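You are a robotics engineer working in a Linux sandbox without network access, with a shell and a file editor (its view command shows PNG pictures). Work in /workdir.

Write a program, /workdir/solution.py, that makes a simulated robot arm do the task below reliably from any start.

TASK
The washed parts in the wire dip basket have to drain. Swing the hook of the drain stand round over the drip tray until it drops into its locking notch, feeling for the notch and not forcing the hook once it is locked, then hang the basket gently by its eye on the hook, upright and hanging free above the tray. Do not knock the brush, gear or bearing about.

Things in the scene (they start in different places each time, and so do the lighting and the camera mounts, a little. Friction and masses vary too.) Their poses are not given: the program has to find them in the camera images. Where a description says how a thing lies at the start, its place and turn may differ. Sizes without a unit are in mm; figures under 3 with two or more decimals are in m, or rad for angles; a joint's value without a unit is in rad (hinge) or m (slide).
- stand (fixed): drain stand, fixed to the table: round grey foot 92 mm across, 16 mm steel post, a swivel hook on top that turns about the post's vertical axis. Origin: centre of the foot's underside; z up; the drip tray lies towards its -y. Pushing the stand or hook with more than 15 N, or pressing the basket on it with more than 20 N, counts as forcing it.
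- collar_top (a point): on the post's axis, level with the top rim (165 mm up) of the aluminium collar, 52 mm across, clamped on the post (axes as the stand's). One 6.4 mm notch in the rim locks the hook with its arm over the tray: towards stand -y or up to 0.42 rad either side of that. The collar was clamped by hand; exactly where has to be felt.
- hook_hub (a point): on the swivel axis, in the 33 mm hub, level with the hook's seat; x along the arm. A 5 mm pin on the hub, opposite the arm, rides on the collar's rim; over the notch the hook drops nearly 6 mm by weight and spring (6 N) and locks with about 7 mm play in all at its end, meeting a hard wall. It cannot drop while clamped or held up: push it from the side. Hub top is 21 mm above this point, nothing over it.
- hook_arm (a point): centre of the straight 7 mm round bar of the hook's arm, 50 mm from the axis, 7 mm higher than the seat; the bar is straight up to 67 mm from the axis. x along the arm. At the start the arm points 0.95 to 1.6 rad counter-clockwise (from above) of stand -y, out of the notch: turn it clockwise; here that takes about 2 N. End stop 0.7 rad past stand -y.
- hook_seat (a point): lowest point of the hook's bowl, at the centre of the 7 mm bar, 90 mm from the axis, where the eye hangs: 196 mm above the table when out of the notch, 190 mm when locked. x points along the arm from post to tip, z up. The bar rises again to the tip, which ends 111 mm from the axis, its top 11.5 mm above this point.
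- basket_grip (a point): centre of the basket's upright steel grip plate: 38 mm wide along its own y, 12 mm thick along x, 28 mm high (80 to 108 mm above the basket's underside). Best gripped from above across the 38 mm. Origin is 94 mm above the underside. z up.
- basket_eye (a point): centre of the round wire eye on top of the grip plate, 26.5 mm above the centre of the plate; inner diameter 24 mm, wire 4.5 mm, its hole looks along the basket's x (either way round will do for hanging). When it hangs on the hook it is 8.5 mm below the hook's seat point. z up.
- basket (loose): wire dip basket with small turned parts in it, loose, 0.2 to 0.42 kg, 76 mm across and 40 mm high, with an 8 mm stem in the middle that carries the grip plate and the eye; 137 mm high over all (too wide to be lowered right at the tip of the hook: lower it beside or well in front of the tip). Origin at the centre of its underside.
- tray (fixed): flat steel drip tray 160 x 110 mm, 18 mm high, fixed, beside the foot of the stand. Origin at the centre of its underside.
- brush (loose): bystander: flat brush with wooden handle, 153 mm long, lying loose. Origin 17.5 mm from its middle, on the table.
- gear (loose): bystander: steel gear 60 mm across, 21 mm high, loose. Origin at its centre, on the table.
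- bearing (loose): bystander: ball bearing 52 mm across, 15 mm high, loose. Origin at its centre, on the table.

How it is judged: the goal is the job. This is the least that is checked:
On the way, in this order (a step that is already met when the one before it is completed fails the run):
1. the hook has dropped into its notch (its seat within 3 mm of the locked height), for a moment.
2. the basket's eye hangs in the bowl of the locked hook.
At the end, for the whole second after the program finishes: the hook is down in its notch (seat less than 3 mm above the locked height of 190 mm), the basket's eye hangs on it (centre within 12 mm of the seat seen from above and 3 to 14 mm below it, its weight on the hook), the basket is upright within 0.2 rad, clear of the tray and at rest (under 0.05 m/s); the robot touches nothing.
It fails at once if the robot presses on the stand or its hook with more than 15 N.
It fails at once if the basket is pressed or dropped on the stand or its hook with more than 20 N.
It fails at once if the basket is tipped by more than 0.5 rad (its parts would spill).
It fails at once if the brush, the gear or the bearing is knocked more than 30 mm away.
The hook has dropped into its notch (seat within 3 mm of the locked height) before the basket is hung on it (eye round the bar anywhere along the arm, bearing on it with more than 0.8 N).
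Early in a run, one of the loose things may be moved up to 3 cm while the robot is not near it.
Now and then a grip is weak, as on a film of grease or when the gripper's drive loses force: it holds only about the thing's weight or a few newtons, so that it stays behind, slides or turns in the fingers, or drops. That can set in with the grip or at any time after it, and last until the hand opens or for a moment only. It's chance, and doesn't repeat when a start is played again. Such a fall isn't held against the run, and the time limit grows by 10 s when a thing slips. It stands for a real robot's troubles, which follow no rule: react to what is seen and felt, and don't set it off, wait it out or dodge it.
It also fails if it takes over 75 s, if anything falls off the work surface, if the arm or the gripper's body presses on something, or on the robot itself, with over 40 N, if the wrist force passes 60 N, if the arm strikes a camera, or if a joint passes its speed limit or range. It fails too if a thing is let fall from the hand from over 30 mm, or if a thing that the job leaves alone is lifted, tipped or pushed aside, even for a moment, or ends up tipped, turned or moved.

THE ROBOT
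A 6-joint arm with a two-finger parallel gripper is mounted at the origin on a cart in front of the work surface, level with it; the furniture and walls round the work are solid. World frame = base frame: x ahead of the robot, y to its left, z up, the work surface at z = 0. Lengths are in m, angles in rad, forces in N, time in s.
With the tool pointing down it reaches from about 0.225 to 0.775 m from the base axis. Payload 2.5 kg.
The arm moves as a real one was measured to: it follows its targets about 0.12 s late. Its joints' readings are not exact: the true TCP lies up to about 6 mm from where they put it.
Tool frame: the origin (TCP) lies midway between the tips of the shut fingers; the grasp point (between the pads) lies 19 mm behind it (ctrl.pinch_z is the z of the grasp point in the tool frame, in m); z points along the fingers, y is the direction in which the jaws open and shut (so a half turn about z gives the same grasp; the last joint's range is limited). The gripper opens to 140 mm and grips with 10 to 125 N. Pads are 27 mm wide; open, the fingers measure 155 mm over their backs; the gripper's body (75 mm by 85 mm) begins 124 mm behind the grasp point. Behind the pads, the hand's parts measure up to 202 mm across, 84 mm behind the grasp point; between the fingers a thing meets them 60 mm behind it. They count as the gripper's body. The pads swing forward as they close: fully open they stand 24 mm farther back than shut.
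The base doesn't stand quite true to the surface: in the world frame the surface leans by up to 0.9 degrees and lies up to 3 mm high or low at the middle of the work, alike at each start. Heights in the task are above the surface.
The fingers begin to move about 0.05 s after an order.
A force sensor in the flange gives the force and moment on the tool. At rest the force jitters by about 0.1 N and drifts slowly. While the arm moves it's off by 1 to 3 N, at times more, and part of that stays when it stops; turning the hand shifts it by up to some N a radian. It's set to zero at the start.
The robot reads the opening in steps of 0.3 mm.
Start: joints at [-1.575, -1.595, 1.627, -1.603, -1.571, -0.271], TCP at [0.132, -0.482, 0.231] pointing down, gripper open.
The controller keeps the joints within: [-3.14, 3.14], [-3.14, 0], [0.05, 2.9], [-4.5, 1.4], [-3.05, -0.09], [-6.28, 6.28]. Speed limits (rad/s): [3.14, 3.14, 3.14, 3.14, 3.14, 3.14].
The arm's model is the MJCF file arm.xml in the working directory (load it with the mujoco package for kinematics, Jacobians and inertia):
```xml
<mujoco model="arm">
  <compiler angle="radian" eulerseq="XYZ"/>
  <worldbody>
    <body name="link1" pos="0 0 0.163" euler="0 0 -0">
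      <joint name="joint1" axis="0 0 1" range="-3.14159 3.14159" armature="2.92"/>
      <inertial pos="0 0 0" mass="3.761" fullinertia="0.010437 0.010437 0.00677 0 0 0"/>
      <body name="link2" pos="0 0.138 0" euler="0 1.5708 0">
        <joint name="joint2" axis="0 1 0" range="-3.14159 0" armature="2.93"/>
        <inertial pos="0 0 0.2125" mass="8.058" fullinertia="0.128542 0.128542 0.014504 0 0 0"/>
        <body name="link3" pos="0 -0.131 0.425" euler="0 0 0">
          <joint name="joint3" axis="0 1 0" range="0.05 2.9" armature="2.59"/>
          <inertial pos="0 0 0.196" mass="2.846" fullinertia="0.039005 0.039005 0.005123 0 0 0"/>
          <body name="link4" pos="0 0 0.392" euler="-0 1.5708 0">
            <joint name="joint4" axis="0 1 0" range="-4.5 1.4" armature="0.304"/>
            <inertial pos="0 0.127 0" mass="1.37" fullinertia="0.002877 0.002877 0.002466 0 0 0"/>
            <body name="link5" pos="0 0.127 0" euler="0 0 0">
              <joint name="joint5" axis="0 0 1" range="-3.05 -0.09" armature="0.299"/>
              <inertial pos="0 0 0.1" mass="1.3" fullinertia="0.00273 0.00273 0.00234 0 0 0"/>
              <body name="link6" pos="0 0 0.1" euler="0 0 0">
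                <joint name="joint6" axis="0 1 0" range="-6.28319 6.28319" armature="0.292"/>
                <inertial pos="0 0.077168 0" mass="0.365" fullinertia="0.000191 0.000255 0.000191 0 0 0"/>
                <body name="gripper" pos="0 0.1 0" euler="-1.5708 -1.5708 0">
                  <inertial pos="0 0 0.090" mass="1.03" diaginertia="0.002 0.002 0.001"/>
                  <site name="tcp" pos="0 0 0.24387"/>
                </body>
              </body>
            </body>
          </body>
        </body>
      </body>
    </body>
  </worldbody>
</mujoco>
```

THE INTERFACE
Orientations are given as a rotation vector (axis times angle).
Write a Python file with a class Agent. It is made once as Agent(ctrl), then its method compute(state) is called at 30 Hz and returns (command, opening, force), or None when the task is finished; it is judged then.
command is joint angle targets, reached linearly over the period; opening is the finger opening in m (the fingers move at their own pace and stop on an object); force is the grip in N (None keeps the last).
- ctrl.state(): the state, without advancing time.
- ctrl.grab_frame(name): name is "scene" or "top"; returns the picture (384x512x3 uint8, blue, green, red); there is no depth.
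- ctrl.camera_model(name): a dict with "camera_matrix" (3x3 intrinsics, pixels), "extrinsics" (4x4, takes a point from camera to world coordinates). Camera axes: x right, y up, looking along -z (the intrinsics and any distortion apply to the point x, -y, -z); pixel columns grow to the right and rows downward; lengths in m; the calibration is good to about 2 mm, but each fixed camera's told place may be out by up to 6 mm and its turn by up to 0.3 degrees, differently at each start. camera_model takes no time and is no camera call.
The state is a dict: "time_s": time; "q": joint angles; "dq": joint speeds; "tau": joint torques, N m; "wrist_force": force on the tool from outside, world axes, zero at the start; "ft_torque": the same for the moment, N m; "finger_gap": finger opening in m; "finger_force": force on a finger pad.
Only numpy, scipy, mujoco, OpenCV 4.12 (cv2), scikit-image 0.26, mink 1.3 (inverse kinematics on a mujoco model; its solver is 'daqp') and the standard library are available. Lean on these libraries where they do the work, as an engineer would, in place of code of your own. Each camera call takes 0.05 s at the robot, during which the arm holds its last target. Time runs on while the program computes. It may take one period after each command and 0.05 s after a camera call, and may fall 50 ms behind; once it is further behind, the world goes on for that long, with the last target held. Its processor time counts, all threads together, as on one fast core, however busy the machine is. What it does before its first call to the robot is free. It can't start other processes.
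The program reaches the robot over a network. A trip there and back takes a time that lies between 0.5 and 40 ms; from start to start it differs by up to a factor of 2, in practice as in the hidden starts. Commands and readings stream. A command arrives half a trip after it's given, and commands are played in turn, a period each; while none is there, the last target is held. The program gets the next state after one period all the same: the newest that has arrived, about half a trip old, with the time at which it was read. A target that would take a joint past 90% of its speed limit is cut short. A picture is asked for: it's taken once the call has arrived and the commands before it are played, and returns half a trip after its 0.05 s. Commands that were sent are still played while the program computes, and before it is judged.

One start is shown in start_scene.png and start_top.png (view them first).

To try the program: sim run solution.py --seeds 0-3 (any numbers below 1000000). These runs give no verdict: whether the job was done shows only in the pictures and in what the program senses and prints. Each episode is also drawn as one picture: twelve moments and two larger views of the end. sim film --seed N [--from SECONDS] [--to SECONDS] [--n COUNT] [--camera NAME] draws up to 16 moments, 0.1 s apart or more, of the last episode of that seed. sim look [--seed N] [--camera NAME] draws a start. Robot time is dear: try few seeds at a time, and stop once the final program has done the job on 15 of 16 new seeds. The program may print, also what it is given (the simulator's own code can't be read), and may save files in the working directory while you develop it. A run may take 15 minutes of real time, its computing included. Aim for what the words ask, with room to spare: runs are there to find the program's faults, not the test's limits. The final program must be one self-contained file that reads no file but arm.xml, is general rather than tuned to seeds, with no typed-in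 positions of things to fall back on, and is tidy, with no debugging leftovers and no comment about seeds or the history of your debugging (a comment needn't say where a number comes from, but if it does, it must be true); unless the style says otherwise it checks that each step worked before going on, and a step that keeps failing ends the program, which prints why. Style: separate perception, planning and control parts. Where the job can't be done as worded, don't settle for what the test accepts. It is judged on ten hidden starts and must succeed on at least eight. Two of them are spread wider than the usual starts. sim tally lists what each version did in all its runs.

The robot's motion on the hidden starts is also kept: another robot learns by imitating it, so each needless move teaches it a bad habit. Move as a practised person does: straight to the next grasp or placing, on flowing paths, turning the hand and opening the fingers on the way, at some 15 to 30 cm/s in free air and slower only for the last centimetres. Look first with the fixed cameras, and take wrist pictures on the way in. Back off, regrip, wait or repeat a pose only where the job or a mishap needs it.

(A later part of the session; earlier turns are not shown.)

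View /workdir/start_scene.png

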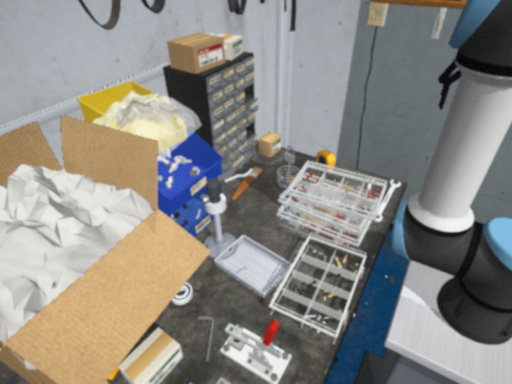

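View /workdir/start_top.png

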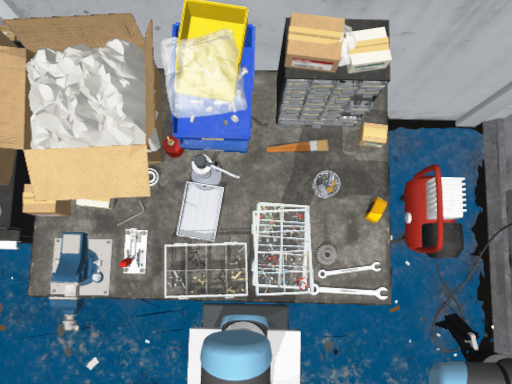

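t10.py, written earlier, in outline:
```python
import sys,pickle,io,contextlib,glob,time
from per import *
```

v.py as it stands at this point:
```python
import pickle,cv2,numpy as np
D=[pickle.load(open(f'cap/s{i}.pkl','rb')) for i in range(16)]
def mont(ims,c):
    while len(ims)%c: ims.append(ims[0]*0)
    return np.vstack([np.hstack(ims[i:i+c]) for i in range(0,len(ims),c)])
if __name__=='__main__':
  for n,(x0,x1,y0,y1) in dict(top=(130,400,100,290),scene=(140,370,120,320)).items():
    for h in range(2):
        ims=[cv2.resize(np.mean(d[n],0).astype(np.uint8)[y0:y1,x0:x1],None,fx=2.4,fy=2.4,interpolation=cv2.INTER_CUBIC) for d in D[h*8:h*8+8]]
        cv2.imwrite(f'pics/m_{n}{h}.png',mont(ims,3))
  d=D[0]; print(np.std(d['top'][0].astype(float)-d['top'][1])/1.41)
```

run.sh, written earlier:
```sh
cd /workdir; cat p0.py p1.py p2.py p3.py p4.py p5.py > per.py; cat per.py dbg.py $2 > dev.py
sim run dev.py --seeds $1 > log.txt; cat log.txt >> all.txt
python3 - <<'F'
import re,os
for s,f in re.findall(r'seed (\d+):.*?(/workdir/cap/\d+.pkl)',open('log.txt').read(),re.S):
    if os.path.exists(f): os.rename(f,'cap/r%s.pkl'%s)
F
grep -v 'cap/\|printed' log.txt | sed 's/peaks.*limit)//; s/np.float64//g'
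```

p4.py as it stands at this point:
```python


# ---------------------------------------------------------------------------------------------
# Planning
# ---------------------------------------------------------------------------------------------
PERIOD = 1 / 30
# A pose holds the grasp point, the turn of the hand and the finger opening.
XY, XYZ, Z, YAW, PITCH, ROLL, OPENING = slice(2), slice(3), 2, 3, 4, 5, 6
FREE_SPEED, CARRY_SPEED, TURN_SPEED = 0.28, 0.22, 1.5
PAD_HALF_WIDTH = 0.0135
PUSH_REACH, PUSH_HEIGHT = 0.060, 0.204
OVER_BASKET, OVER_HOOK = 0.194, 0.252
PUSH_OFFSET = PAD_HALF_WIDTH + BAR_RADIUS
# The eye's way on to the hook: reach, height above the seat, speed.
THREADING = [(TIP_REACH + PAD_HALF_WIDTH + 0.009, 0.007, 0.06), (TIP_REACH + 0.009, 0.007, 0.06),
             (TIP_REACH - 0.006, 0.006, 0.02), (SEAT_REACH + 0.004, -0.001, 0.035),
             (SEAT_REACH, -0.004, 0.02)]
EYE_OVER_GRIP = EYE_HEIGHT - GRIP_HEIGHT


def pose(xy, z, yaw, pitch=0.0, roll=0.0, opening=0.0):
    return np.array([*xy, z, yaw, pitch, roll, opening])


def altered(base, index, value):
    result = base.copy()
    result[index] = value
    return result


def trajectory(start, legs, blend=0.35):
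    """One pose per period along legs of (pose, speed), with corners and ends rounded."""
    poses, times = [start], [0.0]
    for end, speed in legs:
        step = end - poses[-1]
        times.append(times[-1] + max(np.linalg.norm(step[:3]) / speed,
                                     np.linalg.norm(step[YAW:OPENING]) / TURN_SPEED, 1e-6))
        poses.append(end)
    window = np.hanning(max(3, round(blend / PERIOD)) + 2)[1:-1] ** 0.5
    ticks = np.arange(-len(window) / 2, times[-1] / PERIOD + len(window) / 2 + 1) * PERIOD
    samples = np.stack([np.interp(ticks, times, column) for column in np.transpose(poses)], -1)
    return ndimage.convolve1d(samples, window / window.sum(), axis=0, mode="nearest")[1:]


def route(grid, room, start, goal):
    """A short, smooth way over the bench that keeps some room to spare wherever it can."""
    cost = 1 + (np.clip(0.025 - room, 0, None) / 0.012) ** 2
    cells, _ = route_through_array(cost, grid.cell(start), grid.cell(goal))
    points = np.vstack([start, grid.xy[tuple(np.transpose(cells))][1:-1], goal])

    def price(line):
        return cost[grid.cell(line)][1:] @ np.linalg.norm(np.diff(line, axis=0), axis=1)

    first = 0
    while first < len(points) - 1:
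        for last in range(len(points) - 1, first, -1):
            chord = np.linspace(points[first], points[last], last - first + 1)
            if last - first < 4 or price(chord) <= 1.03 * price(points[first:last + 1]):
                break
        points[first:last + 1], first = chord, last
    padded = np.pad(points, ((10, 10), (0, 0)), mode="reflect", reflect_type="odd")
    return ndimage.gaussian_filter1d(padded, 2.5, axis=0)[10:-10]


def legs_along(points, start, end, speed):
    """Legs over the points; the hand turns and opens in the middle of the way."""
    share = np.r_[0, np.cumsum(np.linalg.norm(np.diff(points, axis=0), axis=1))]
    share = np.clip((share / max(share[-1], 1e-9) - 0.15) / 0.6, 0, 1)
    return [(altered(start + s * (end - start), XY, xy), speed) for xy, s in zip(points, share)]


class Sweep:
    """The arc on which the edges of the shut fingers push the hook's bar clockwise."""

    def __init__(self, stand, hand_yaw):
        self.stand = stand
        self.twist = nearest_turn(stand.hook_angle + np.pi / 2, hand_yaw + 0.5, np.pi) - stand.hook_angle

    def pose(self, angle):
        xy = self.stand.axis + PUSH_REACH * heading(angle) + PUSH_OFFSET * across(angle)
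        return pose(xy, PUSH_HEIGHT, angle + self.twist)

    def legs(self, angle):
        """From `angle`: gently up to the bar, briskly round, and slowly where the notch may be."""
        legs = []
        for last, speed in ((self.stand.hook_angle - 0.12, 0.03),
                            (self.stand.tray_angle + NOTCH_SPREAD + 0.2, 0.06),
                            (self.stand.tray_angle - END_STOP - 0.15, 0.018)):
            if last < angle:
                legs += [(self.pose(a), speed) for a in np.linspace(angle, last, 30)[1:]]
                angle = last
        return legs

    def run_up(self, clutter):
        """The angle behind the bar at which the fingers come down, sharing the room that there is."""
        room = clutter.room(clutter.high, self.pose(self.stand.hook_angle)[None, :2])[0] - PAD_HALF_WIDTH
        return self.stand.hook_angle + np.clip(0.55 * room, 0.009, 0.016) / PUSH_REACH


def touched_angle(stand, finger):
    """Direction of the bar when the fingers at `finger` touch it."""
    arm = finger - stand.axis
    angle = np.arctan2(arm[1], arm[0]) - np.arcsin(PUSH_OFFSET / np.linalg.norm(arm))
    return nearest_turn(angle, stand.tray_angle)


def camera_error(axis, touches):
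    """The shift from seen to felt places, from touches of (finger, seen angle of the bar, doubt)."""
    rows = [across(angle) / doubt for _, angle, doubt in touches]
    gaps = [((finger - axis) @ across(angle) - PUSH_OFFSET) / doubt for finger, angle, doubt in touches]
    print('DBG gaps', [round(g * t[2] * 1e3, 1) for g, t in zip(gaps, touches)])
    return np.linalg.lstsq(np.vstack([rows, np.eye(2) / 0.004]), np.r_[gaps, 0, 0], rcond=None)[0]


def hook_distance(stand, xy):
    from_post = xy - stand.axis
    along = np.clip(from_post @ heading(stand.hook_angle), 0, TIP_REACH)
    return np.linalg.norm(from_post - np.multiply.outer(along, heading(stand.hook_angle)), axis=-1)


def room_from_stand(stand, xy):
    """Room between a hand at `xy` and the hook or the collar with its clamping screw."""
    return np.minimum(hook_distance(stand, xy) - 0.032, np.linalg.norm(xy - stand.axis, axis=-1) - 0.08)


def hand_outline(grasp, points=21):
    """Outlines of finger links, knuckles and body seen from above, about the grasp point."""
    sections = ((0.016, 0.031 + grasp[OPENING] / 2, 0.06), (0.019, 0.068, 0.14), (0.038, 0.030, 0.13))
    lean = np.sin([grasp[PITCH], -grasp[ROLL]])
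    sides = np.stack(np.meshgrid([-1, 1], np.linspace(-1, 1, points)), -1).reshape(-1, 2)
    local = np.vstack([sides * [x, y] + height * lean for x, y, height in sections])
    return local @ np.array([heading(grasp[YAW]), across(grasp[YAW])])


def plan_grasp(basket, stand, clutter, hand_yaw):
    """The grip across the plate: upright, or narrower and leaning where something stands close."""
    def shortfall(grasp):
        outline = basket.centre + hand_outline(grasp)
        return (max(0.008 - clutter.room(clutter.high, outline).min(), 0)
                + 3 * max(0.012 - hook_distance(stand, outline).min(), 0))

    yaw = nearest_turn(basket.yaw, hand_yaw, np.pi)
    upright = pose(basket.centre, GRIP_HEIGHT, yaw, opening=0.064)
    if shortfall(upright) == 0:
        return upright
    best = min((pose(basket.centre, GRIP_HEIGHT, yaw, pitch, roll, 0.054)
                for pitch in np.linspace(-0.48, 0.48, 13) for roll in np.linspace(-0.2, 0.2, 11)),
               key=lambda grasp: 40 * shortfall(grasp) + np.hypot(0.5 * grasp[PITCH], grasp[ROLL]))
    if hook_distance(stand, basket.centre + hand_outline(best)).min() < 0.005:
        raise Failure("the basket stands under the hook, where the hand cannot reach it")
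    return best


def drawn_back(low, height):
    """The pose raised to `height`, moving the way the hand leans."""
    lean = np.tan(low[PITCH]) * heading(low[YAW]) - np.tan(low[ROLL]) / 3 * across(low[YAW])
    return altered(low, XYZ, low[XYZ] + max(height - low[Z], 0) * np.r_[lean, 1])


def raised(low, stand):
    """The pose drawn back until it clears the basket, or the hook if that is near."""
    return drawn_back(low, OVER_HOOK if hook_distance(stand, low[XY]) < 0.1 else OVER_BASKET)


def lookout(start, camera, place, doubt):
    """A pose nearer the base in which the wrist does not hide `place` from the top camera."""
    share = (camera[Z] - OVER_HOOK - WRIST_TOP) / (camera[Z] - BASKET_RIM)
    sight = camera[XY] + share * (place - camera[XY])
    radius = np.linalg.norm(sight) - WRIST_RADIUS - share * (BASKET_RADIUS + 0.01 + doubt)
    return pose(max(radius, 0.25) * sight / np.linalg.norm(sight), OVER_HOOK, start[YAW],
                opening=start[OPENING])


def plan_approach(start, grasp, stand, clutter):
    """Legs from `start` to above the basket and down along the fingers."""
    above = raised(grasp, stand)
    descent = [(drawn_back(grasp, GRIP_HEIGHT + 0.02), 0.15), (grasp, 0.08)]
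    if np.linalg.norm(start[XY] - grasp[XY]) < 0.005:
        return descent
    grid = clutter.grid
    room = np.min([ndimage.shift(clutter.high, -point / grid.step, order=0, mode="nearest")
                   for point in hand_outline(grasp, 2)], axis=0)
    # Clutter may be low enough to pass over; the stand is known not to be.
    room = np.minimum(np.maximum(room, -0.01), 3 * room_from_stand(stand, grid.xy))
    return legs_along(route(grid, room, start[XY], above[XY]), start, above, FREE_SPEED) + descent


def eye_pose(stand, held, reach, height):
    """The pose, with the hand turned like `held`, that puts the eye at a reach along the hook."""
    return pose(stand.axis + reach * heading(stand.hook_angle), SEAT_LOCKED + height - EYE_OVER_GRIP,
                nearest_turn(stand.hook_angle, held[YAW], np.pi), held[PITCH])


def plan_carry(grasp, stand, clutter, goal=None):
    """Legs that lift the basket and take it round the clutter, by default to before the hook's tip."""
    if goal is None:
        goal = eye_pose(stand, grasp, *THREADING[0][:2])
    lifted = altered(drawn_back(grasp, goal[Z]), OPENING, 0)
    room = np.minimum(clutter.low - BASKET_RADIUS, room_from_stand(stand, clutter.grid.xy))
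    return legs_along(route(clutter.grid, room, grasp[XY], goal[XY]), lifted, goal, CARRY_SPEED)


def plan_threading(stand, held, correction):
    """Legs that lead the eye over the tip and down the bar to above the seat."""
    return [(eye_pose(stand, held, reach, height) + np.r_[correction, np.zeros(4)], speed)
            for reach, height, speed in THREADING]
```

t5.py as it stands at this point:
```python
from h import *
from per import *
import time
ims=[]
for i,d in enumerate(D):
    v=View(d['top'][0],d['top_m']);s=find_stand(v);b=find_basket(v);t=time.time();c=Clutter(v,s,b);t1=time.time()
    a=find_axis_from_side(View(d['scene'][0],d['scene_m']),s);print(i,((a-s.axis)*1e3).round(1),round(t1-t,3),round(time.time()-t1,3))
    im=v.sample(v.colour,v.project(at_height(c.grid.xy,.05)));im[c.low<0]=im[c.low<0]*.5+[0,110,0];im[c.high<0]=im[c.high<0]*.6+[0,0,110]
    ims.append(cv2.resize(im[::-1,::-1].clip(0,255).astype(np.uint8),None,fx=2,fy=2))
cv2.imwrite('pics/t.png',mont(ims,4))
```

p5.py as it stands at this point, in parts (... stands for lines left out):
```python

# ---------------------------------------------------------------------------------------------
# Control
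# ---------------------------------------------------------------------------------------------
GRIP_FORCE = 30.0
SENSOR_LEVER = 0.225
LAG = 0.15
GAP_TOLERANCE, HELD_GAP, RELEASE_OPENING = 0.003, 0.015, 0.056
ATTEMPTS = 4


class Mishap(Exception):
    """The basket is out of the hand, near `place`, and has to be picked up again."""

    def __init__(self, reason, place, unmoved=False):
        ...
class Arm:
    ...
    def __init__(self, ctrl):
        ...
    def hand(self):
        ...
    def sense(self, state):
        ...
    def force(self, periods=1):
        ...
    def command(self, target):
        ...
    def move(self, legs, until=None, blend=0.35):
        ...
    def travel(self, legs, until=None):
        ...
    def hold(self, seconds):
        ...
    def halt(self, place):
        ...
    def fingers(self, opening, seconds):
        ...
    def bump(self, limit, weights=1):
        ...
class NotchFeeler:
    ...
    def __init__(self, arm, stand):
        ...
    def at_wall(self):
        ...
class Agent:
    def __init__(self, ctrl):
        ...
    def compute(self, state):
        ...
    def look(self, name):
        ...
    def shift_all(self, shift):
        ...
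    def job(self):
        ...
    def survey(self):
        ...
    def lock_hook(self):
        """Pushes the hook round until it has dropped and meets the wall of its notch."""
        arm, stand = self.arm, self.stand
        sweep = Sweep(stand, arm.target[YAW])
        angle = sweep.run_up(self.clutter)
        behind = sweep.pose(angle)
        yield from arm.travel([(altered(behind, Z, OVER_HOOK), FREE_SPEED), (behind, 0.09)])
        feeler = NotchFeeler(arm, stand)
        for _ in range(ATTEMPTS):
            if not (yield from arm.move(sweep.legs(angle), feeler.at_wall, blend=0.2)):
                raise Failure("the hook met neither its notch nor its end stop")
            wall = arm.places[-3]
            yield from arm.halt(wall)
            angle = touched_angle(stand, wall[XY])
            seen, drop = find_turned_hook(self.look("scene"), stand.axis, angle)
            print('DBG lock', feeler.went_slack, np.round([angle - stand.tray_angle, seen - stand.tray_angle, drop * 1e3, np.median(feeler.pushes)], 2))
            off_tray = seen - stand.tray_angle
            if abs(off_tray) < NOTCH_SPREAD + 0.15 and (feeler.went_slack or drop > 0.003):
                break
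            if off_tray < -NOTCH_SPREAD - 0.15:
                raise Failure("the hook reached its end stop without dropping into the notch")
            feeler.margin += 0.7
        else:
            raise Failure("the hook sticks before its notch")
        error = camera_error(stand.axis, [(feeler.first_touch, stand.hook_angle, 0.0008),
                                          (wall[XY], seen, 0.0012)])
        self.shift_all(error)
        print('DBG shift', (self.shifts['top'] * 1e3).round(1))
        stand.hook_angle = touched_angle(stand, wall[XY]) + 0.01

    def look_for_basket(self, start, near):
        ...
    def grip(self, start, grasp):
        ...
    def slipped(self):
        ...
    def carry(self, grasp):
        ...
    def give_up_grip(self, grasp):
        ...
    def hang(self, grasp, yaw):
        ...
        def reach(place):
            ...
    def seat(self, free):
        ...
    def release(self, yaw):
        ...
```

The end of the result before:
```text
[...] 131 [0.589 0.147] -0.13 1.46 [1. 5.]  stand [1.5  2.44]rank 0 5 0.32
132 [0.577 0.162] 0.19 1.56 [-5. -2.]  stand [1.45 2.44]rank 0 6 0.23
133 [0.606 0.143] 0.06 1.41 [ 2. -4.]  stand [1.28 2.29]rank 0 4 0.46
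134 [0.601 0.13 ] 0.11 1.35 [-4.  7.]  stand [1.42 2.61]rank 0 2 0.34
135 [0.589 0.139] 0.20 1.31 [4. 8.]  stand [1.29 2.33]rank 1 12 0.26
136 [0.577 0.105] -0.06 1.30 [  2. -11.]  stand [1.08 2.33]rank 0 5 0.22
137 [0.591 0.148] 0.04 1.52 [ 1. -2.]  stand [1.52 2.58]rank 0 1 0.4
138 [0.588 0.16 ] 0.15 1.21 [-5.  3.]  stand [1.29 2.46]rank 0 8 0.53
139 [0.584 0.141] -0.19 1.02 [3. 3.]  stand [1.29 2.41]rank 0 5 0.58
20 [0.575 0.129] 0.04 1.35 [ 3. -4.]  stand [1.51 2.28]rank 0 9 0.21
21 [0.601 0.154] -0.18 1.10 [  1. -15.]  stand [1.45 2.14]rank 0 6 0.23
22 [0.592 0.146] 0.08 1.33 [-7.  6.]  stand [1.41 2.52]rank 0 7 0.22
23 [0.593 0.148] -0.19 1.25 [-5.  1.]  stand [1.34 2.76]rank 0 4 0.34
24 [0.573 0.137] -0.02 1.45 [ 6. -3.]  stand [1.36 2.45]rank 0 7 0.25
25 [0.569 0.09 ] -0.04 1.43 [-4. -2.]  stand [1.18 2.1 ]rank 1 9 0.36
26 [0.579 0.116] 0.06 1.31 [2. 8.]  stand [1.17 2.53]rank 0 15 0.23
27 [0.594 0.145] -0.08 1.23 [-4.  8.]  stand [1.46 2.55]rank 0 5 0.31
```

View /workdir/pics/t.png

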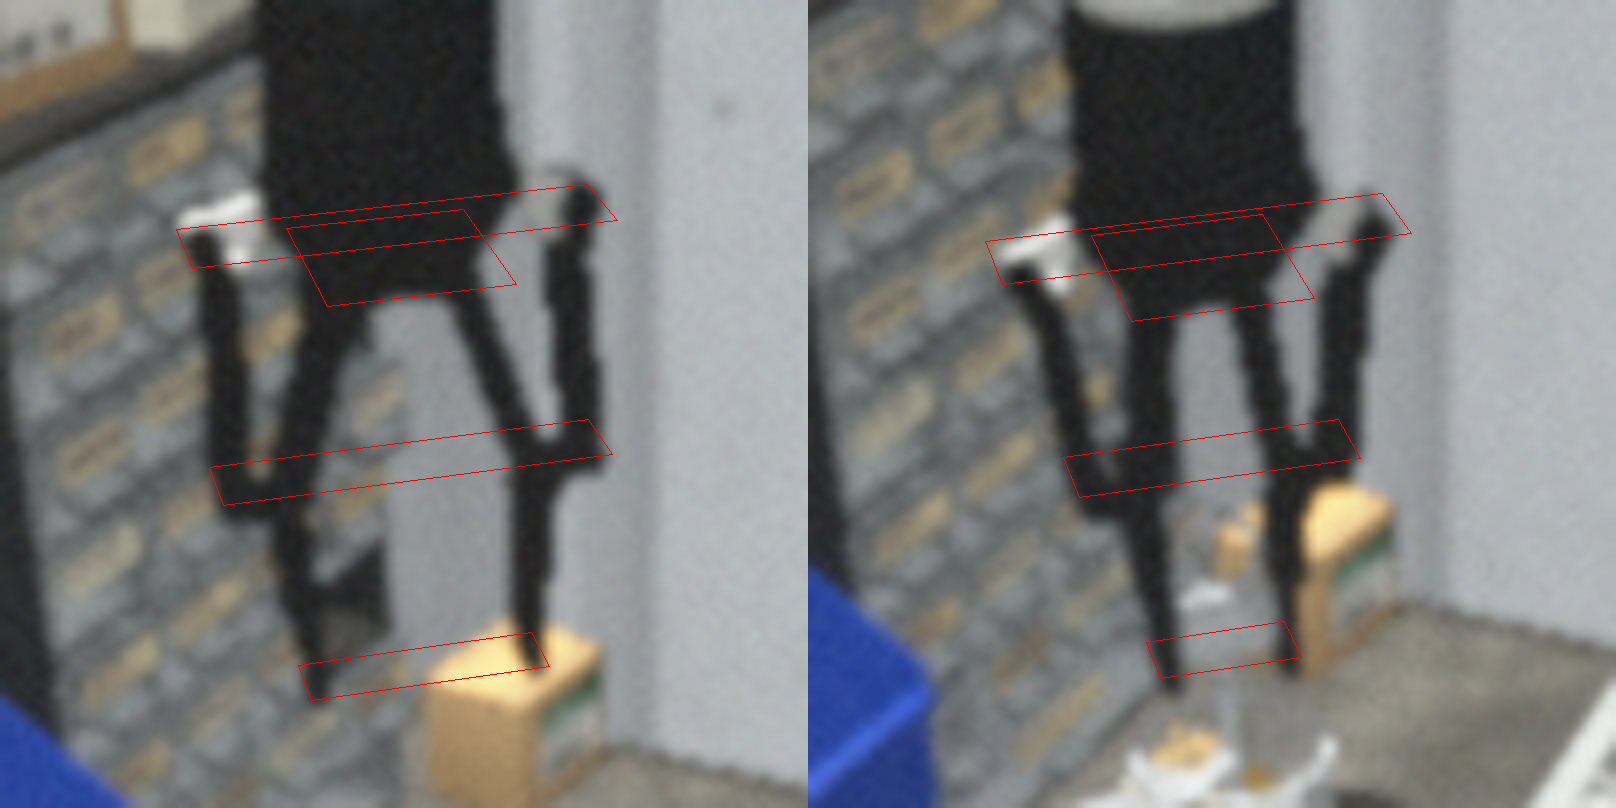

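```bash
cd /workdir; python3 - <<'E'
def rep(s,a,b):
    assert a in s,a
    return s.replace(a,b)
s=open('p4.py').read()
s=rep(s,'(0.016, 0.031 + grasp[OPENING] / 2, 0.06), (0.019, 0.068, 0.14)','(0.014, 0.030 + grasp[OPENING] / 2, 0.055), (0.015, 0.067, 0.14)')
s=rep(s,'max(0.008 - clutter','max(0.006 - clutter')
s=rep(s,'np.hypot(0.5 * grasp[PITCH], grasp[ROLL])','np.hypot(0.7 * grasp[PITCH], grasp[ROLL])')
s=rep(s,'np.clip(0.55 * room, 0.009, 0.016)','np.clip(0.6 * room, 0.011, 0.017)')
open('p4.py','w').write(s)
E
cat p0.py p1.py p2.py p3.py p4.py p5.py > per.py; cat > t11.py <<'E'
from t10 import *
from scipy.spatial.transform import Rotation as Ro
from v import mont
import copy
BX=dict(stack=([.27,-.165,0],[.495,-.015,.148]),binf=([.661,-.003,0],[.95,.21,.195]),bin=([.70,-.003,0],[.95,.21,.225]),bag=([.69,.012,0],[.95,.21,.31]),cab=([.754,-.34,0],[.9,-.076,.37]),org=([.24,0,0],[.395,.235,.045]),flap=([.503,.258,.165],[.54,.5,.19]),flap2=([.54,.258,.18],[.62,.5,.23]))
def pts(p,held):
    o=.037 if held else p[6]
    H=np.array([[i*x,j*y,h] for x,y,h in((.0135,o/2+.0075,-.019),(.0135,o/2+.009,.02),(.0135,o/2+.012,.04),(.0135,.03+o/2,.055),(.0135,.048+o/4,.1),(.0135,.066,.14),(.032,.032,.13),(.032,.032,.22)) for i in(-1,1) for j in np.linspace(-1,1,9)])
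    P=p[:3]+Ro.from_euler('xyz',[p[5],p[4],p[3]]).apply(H)
    if held: P=np.vstack([P]+[at_height(p[:2]+.038*CIRCLE,p[2]-z) for z in(.094,.054)])
    return P
def clear(T,held,S,hook=True):
    P=np.vstack([pts(p,held) for p in T]);r={}
    for k,(a,b) in BX.items():
        d=np.maximum(a-P,P-b);r[k]=(np.linalg.norm(np.maximum(d,0),axis=1)+np.minimum(d.max(1),0)).min()
    if hook: r['hook']=np.hypot(hook_distance(S,P[:,:2]),P[:,2]-.197).min()-.0035
    r['hub']=np.hypot(np.maximum(np.linalg.norm(P[:,:2]-S.axis,axis=1)-.026,0),np.maximum(P[:,2]-.212,0)).min()
    k=min(r,key=r.get);return k,round(r[k]*1e3)
rng=np.random.default_rng(0);ims=[];n=0;lean=0
for i,v,sc in starts():
    with contextlib.redirect_stdout(io.StringIO()): S0=find_stand(v);b0=find_basket(v)
    c=Clutter(v,S0,b0.centre)
    g=Grid(.001);T=v.white_at(g.xy[70:200,170:410],0)
    if i==0: ref=T[20:-20,20:-20]
    R=cv2.matchTemplate(T,ref,cv2.TM_CCOEFF_NORMED);e=-(np.array(np.unravel_index(R.argmax(),R.shape))-20)*1e-3+[-.002,.001]
    S0.axis+=e;b0.centre+=e;c.grid.xy+=e
    sw=Sweep(S0,-1.304);a=sw.run_up(c);bh=sw.pose(a)
    r=clear(trajectory(pose([.132,-.482],.25,-1.304,opening=.14),[(altered(bh,Z,OVER_HOOK),.28),(bh,.09)]),0,S0)
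    if r[1]<7: print(i,'runup',r,round((a-S0.hook_angle)*60))
    for k in range(4):
        S=copy.copy(S0);S.hook_angle=S.tray_angle+rng.uniform(-.45,.39);b=Basket(b0.centre+.028*heading(rng.uniform(0,6.28)),b0.yaw)
        p0=sw.pose(S.hook_angle);st=altered(p0,XY,p0[:2]+.02*across(S.hook_angle))
        G=plan_grasp(b,S,c,st[3]);A=trajectory(p0,plan_approach(st,G,S,c));C=trajectory(G,plan_carry(G,S,c));Th=trajectory(C[-1],plan_threading(S,C[-1],np.zeros(3)))
        rel=altered(Th[-1],6,.056);Re=trajectory(rel,[(altered(rel,Z,OVER_HOOK),.15)])
        r=[clear(A[6:],0,S),clear(C,1,S),clear(Th,1,S,0),clear(Re,0,S,0)];n+=1;lean+=abs(G[4:6]).max()>.01
        bad=min(x[1] for x in r)<4
        if bad: print(i,k,r,G.round(2),S.axis.round(3),round(S.hook_angle-np.pi,2))
        if bad or (k==0 and i<8):
            g=Grid(.0015);im=v.sample(v.colour,v.project(at_height(g.xy-e,.1))).clip(0,255).astype(np.uint8)
            for TT,col in((A,(0,0,255)),(C,(0,255,0)),(Th,(255,0,255))):
                for l in TT: cv2.circle(im,tuple(int(x) for x in g.cell(l[:2])[::-1]),1,col,-1)
            im=im[140:420,170:570][::-1,::-1].copy();cv2.putText(im,f'{i} {k}',(3,20),0,.7,(0,255,255),2);ims.append(im)
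print(n,lean);cv2.imwrite('pics/t.png',mont(ims[:30],5))
E
python3 t11.py
```

View /workdir/pics/t.png

```text
1 2 [('binf', 3), ('hook', 8), ('hub', 26), ('hub', 50)] [ 0.65 -0.07  0.09  0.1   0.    0.    0.06] [0.591 0.17 ] 0.44
3 1 [('cab', 7), ('hook', 3), ('hub', 26), ('hub', 51)] [ 0.69 -0.11  0.09 -1.34  0.    0.04  0.05] [0.572 0.118] 0.39
7 3 [('hook', 26), ('hook', 8), ('flap2', 2), ('flap2', -4)] [ 0.6  -0.27  0.09 -0.86  0.    0.    0.06] [0.587 0.178] -0.45
12 0 [('cab', 25), ('hook', 8), ('flap', 8), ('flap', 0)] [ 0.67 -0.14  0.09 -1.88  0.    0.04  0.05] [0.578 0.18 ] -0.48
13 0 [('hook', 26), ('hook', 8), ('flap2', 10), ('flap2', 3)] [ 0.52 -0.29  0.09 -1.43  0.    0.    0.06] [0.599 0.174] -0.36
13 2 [('hook', 26), ('flap', 1), ('flap2', -5), ('flap2', -5)] [ 0.54 -0.31  0.09 -1.43  0.    0.    0.06] [0.599 0.174] -0.55
14 2 [('binf', 7), ('hook', 3), ('hub', 26), ('hub', 49)] [ 0.7  -0.06  0.09 -0.49 -0.08  0.2   0.05] [0.597 0.129] 0.5
15 2 [('hook', 26), ('hook', 8), ('flap2', 10), ('flap2', 3)] [ 0.57 -0.19  0.09 -0.61  0.    0.    0.06] [0.593 0.171] -0.41
103 2 [('hook', 27), ('hook', 3), ('stack', 25), ('stack', 47)] [ 0.59 -0.2   0.09 -0.64  0.    0.    0.06] [0.577 0.112] 0.49
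103 3 [('hook', 27), ('hook', 3), ('hub', 26), ('hub', 50)] [ 0.6  -0.21  0.09 -0.64  0.    0.    0.06] [0.577 0.112] 0.43
106 1 [('hook', 26), ('hook', 3), ('hub', 26), ('stack', 49)] [ 0.66 -0.18  0.09 -0.09  0.    0.    0.06] [0.602 0.094] 0.29
106 2 [('hook', 26), ('hook', 3), ('hub', 26), ('hub', 50)] [ 0.66 -0.12  0.09 -0.09  0.    0.    0.06] [0.602 0.094] 0.23
111 0 [('hook', 26), ('hook', 3), ('hub', 26), ('stack', 50)] [ 0.56 -0.21  0.09 -1.44  0.    0.    0.06] [0.575 0.107] 0.38
111 1 [('hook', 27), ('hook', 3), ('hub', 26), ('stack', 47)] [ 0.59 -0.24  0.09 -1.44  0.    0.    0.06] [0.575 0.107] 0.42
111 2 [('hook', 27), ('hook', 3), ('hub', 26), ('stack', 47)] [ 0.6  -0.19  0.09 -1.44  0.    0.    0.06] [0.575 0.107] 0.42
118 0 [('hook', 26), ('flap', 3), ('flap2', -3), ('flap2', -7)] [ 0.59 -0.07  0.09 -0.86  0.    0.    0.06] [0.603 0.18 ] -0.42
125 2 [('cab', 0), ('cab', 0), ('hub', 26), ('hub', 43)] [ 0.72 -0.14  0.09 -2.43  0.48  0.2   0.05] [0.599 0.141] -0.12
127 0 [('binf', 4), ('binf', 3), ('hub', 26), ('hub', 45)] [ 0.62  0.01  0.09 -0.71 -0.32  0.12  0.05] [0.572 0.113] 0.25
127 2 [('binf', 1), ('binf', 0), ('hub', 26), ('hub', 45)] [ 0.62 -0.01  0.09 -0.71 -0.32  0.2   0.05] [0.572 0.113] 0.07
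127 3 [('binf', 11), ('hook', 1), ('stack', 24), ('hub', 48)] [ 0.61  0.02  0.09 -0.71 -0.16  0.04  0.05] [0.572 0.113] 0.52
129 0 [('hook', 27), ('hook', 3), ('hub', 26), ('hub', 50)] [ 0.58 -0.29  0.09 -2.33  0.    0.    0.06] [0.581 0.118] 0.39
130 0 [('binf', 5), ('hook', 3), ('hub', 26), ('stack', 47)] [ 0.63 -0.07  0.09 -0.26  0.    0.    0.06] [0.583 0.099] 0.33
26 3 [('hook', 26), ('hook', 3), ('hub', 26), ('hub', 51)] [ 0.65 -0.11  0.09 -1.87  0.    0.    0.06] [0.586 0.112] 0.4
256 40
```

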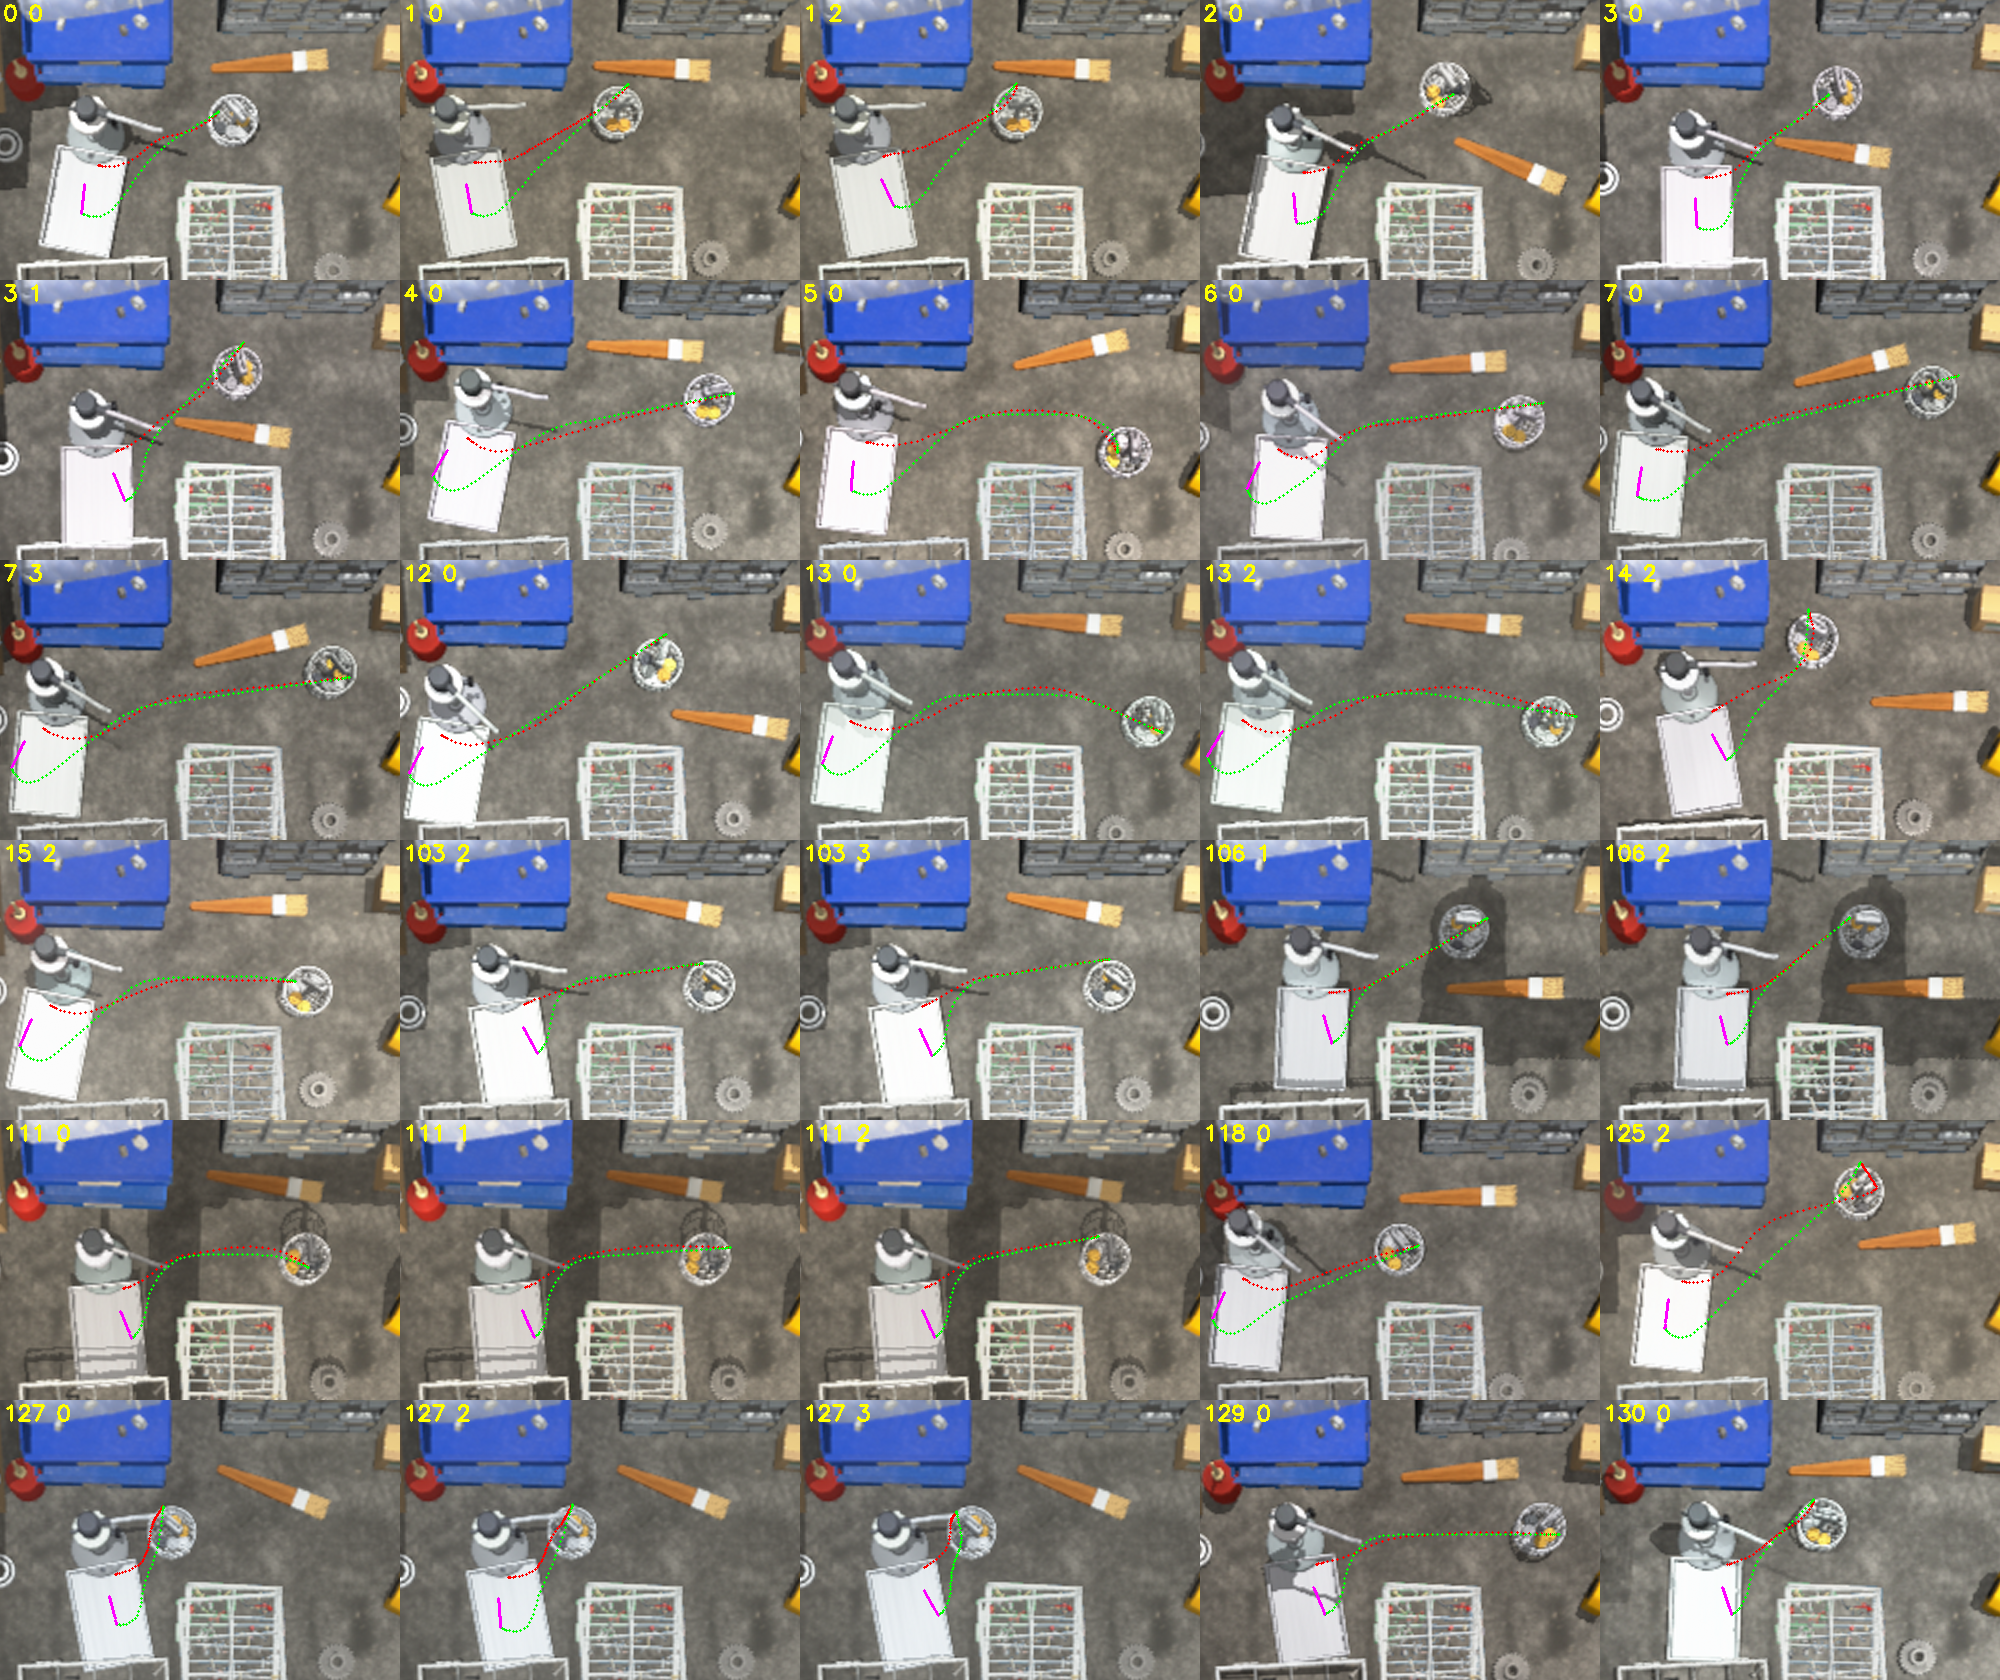

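```bash
cd /workdir; python3 - <<'E'
def rep(s,a,b):
    assert a in s,a
    return s.replace(a,b)
s=open('p4.py').read()
s=rep(s,'''    return np.minimum(hook_distance(stand, xy) - 0.032, np.linalg.norm(xy - stand.axis, axis=-1) - 0.08)
''','''    from_post = xy - stand.axis
    before_tip = from_post @ heading(stand.hook_angle) - TIP_REACH - PAD_HALF_WIDTH
    from_hook = np.maximum(hook_distance(stand, xy) - 0.05, before_tip)
    return np.minimum(from_hook, np.linalg.norm(from_post, axis=-1) - 0.08)
''')
open('p4.py','w').write(s)
s=open('p5.py').read()
s=rep(s,'0.015, 0.056','0.015, 0.052').replace('seen, drop =','seen, looks_dropped =').replace('or drop > 0.003','or looks_dropped').replace('drop * 1e3, ','')
open('p5.py','w').write(s)
E
cat p0.py p1.py p2.py p3.py p4.py p5.py > per.py; sed -i 's/<4$/<6/' t11.py; python3 t11.py | grep -v flap | cut -c1-150; bash run.sh 21,23,25,127 | grep -v 'drawn\|DBG stand'
cat > inj.py <<'E'

_B=Agent
class Agent(_B):
    n=0;done=False;phase=''
    def carry(s,g):
        s.phase='carry';yield from super().carry(g);s.phase='hang'
        if MODE=='block' and not s.done: s.done=True;s.stand.axis=s.stand.axis+.011*across(s.stand.hook_angle)
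    def compute(s,st):
        r=super().compute(st)
        if r is None: return r
        if not s.done and ((MODE in('mid','brief') and s.phase=='carry' and s.arm.place[1]>-.06) or (MODE=='tray' and s.phase=='hang')): s.done=True;s.n=2 if MODE=='brief' else 7;print('INJECT',s.t)
        if s.n: s.n-=1;return r[0],.0395,10
        return r
E
for m in mid:4 tray:20 brief:24 block:0; do (echo "MODE='${m%:*}'"; cat inj.py) > i.py; echo == $m; bash run.sh ${m#*:} i.py | grep -v 'DBG [sS]tand\|gaps\|DBG hook\|shift'; done
```

```text
1 2 [('binf', 3), ('hook', 8), ('hub', 26), ('hub', 50)] [ 0.65 -0.07  0.09  0.1   0.    0.    0.06] [0.591 0.17 ] 0.44
3 1 [('cab', 7), ('hook', 3), ('hub', 26), ('hub', 51)] [ 0.69 -0.11  0.09 -1.34  0.    0.04  0.05] [0.572 0.118] 0.39
14 2 [('binf', 7), ('hook', 5), ('hub', 26), ('hub', 49)] [ 0.7  -0.06  0.09 -0.49 -0.08  0.2   0.05] [0.597 0.129] 0.5
103 2 [('hook', 27), ('hook', 3), ('stack', 25), ('stack', 47)] [ 0.59 -0.2   0.09 -0.64  0.    0.    0.06] [0.577 0.112] 0.49
103 3 [('hook', 27), ('hook', 4), ('hub', 26), ('hub', 50)] [ 0.6  -0.21  0.09 -0.64  0.    0.    0.06] [0.577 0.112] 0.43
106 0 [('hook', 27), ('hook', 4), ('hub', 26), ('hub', 50)] [ 0.69 -0.16  0.09 -0.09  0.    0.    0.06] [0.602 0.094] 0.07
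106 1 [('hook', 27), ('hook', 3), ('hub', 26), ('stack', 49)] [ 0.66 -0.18  0.09 -0.09  0.    0.    0.06] [0.602 0.094] 0.29
106 2 [('hook', 27), ('hook', 3), ('hub', 26), ('hub', 50)] [ 0.66 -0.12  0.09 -0.09  0.    0.    0.06] [0.602 0.094] 0.23
111 0 [('hook', 27), ('hook', 3), ('hub', 26), ('stack', 50)] [ 0.56 -0.21  0.09 -1.44  0.    0.    0.06] [0.575 0.107] 0.38
111 1 [('hook', 27), ('hook', 3), ('hub', 26), ('stack', 47)] [ 0.59 -0.24  0.09 -1.44  0.    0.    0.06] [0.575 0.107] 0.42
111 2 [('hook', 27), ('hook', 3), ('hub', 26), ('stack', 47)] [ 0.6  -0.19  0.09 -1.44  0.    0.    0.06] [0.575 0.107] 0.42
122 2 [('hook', 27), ('hook', 5), ('hub', 26), ('hub', 50)] [ 0.6  -0.15  0.09 -0.44  0.    0.    0.06] [0.598 0.103] 0.24
125 2 [('cab', 0), ('cab', 0), ('hub', 26), ('hub', 43)] [ 0.72 -0.14  0.09 -2.43  0.48  0.2   0.05] [0.599 0.141] -0.12
127 0 [('binf', 4), ('binf', 3), ('hub', 26), ('hub', 45)] [ 0.62  0.01  0.09 -0.71 -0.32  0.12  0.05] [0.572 0.113] 0.25
127 2 [('binf', 1), ('binf', 0), ('hub', 26), ('hub', 45)] [ 0.62 -0.01  0.09 -0.71 -0.32  0.2   0.05] [0.572 0.113] 0.07
127 3 [('binf', 11), ('hook', 2), ('stack', 24), ('hub', 48)] [ 0.61  0.02  0.09 -0.71 -0.16  0.04  0.05] [0.572 0.113] 0.52
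129 0 [('hook', 27), ('hook', 4), ('hub', 26), ('hub', 50)] [ 0.58 -0.29  0.09 -2.33  0.    0.    0.06] [0.581 0.118] 0.39
130 0 [('binf', 5), ('stack', 2), ('hub', 26), ('stack', 47)] [ 0.63 -0.07  0.09 -0.26  0.    0.    0.06] [0.583 0.099] 0.33
26 3 [('hook', 27), ('hook', 4), ('hub', 26), ('hub', 51)] [ 0.65 -0.11  0.09 -1.87  0.    0.    0.06] [0.586 0.112] 0.4
256 40
seed 21: ran (17.48 s, 0.4 s of it while the program computed)
  : {'wrist_N': 4.78, 'joint_speed': 0.35}
    DBG rim [0.74 0.09 0.18]
    DBG Stand(axis=array([0.6011775 , 0.14826985]), tray_angle=(2.9597932657906436), hook_angle=(4.0630836989592725)) [  0.9 -14.5]
    DBG hook 0.86 0.66
    DBG lock True [0.39 0.34 2.18]
    DBG gaps [(-3.4), (3.3)]
    DBG shift [-6.1 -9.3]
    DBG rim [0.76 0.32 0.32]
    DBG basket [ 0.6808 -0.1214  0.8601] 1.35 [-0.  -0.3]
    DBG grasp [ 0.681 -0.121  0.094 -2.281  0.08   0.     0.054] 0.0371
    DBG sag [-4.  6.] 1.43
    DBG seat True -6.9
    DBG sag [0. 6.] 1.31
    The hook is locked and the basket hangs on it.
seed 23: ran (19.0 s, 0.31 s of it while the program computed)
  : {'wrist_N': 5.25, 'joint_speed': 0.42}
    DBG rim [0.75 0.38 0.33]
    DBG Stand(axis=array([0.59146595, 0.14832421]), tray_angle=(2.9506929596902185), hook_angle=(4.2025715267151)) [-4.9  1.1]
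    DBG hook 0.88 0.78
    DBG lock True [0.17 0.14 1.86]
    DBG gaps [(0.7), (2.1)]
    DBG shift [-2.2 -1.5]
    DBG rim [0.75 0.23 0.37]
    DBG basket [ 0.7012 -0.2064  2.0566] 1.6 [0.1 0.3]
    DBG grasp [ 0.701 -0.207  0.094 -1.085 -0.4    0.2    0.054] 0.040015
    DBG sag [ 6. -8.] 0.5
    DBG seat True -11.4
    DBG sag [ 6. -8.] 0.51
    The hook is locked and the basket hangs on it.
seed 25: ran (16.66 s, 0.37 s of it while the program computed)
  : {'wrist_N': 24.14, 'joint_speed': 0.39}
    DBG rim [0.7  0.39 0.36]
    DBG Stand(axis=array([0.56775543, 0.08926852]), tray_angle=(3.101592653589793), hook_angle=(4.534333390472764)) [-3.8 -1.8]
    DBG hook 1.09 1.0
    DBG lock True [-0.39 -0.39  1.85]
    DBG gaps [(6.1), (-0.3)]
    DBG shift [ 4.1 -2.8]
    DBG rim [0.65 0.38 0.34]
    DBG basket [ 0.6969 -0.1478  1.2642] 1.41 [0.1 0.9]
    DBG grasp [ 0.697 -0.148  0.094 -1.877  0.48   0.2    0.054] 0.03975
    Stopped: the hand or the basket ran into something.
seed 127: ran (19.03 s, 0.37 s of it while the program computed)
  : {'wrist_N': 4.94, 'joint_speed': 0.5}
    DBG rim [0.62 0.32 0.31]
    DBG Stand(axis=array([0.57038544, 0.11193073]), tray_angle=(3.3324923474893677), hook_angle=(4.846889397172153)) [-5.4 -6. ]
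    DBG hook 0.72 0.69
    DBG lock True [-0.2  -0.27  2.3 ]
    DBG gaps [(-0.7), (4.1)]
    DBG shift [-2.4 -6.2]
    DBG rim [0.74 0.32 0.29]
    DBG basket [0.604  0.0121 5.5836] 1.57 [0.3 0.6]
    DBG grasp [ 0.604  0.012  0.094 -0.7   -0.08   0.04   0.054] 0.0371
    DBG sag [-2. -3.] 0.79
    DBG seat True -11.2
    DBG sag [-2.  1.] 0.81
    The hook is locked and the basket hangs on it.
4 run
== mid:4
seed 4: ran (24.57 s, 0.42 s of it while the program computed)
  : {'wrist_N': 5.5, 'joint_speed': 0.39}
    DBG rim [0.78 0.27 0.3 ]
    DBG lock True [0.32 0.27 2.03]
    DBG rim [0.72 0.25 0.28]
    DBG basket [ 0.6309 -0.2315  3.3108] 1.54 [-0.2  0.4]
    DBG grasp [ 0.631 -0.232  0.094 -2.972  0.     0.     0.064] 0.0371
    INJECT 11.9917
    Mishap: the basket slipped in the fingers.
    DBG rim [0.79 0.1  0.26]
    DBG basket [0.5862 0.0131 3.8196] 1.55 [ 0.1 -0. ]
    DBG grasp [ 0.586  0.013  0.094 -2.464  0.     0.     0.064] 0.0371
    DBG sag [ 2. -1.] 0.92
    DBG seat True -10.3
    DBG sag [0. 3.] 0.95
    The hook is locked and the basket hangs on it.
seed 4 drawn, picture: /workdir/pics/film_79_4.png
1 run
== tray:20
seed 20: ran (18.32 s, 0.33 s of it while the program computed)
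  : {'wrist_N': 4.67, 'joint_speed': 0.34}
    DBG rim [0.7  0.32 0.3 ]
    DBG lock True [0.03 0.07 1.94]
    DBG rim [0.68 0.22 0.35]
    DBG basket [ 0.6071 -0.1648  0.7288] 1.43 [ 0.1 -0.3]
    DBG grasp [ 0.607 -0.165  0.094 -2.413  0.     0.     0.064] 0.0371
    DBG sag [-2. -3.] 1.07
    INJECT 13.2167
    DBG retry True 0.12415514842443255 [ 0.050076   -0.44068794  3.28027363] [ 7.56407176e-05 -6.65667193e-04  4.95491329e-03]
    Mishap: the basket slipped in the fingers.
    DBG rim [0.22 0.35 0.11]
    DBG rim [0.36 0.22 0.31]
    Stopped: the basket is not to be seen standing upright.
seed 20 drawn, picture: /workdir/pics/film_80_20.png
1 run
== brief:24
seed 24: ran (17.95 s, 0.42 s of it while the program computed)
  : {'wrist_N': 5.85, 'joint_speed': 0.6}
    DBG rim [0.83 0.23 0.26]
    DBG lock True [0.37 0.18 2.8 ]
    DBG rim [0.79 0.25 0.33]
    DBG basket [ 0.6042 -0.1742  2.7331] 1.6 [-0.  -0.5]
    DBG grasp [ 0.604 -0.174  0.094 -0.409  0.     0.     0.064] 0.0371
    INJECT 10.9917
    DBG sag [ 2. 23.] 0.85
    DBG seat True 13.5
    DBG sag [0. 3.] 1.05
    The hook is locked and the basket hangs on it.
seed 24 drawn, picture: /workdir/pics/film_81_24.png
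1 run
== block:0
seed 0: ran (18.8 s, 0.34 s of it while the program computed)
  : {'wrist_N': 5.55, 'joint_speed': 0.59}
    DBG rim [0.71 0.18 0.33]
    DBG lock True [ 0.02 -0.02  2.07]
    DBG rim [0.79 0.4  0.38]
    DBG basket [ 0.6158 -0.1236  5.3953] 1.44 [ 1.3 -0.8]
    DBG grasp [ 0.615 -0.123  0.094 -0.888  0.     0.     0.064] 0.0371
    DBG sag [-2. -1.] 0.84
    DBG seat True -9.2
    DBG sag [2. 7.] 1.12
    The hook is locked and the basket hangs on it.
seed 0 drawn, picture: /workdir/pics/film_82_0.png
1 run
```

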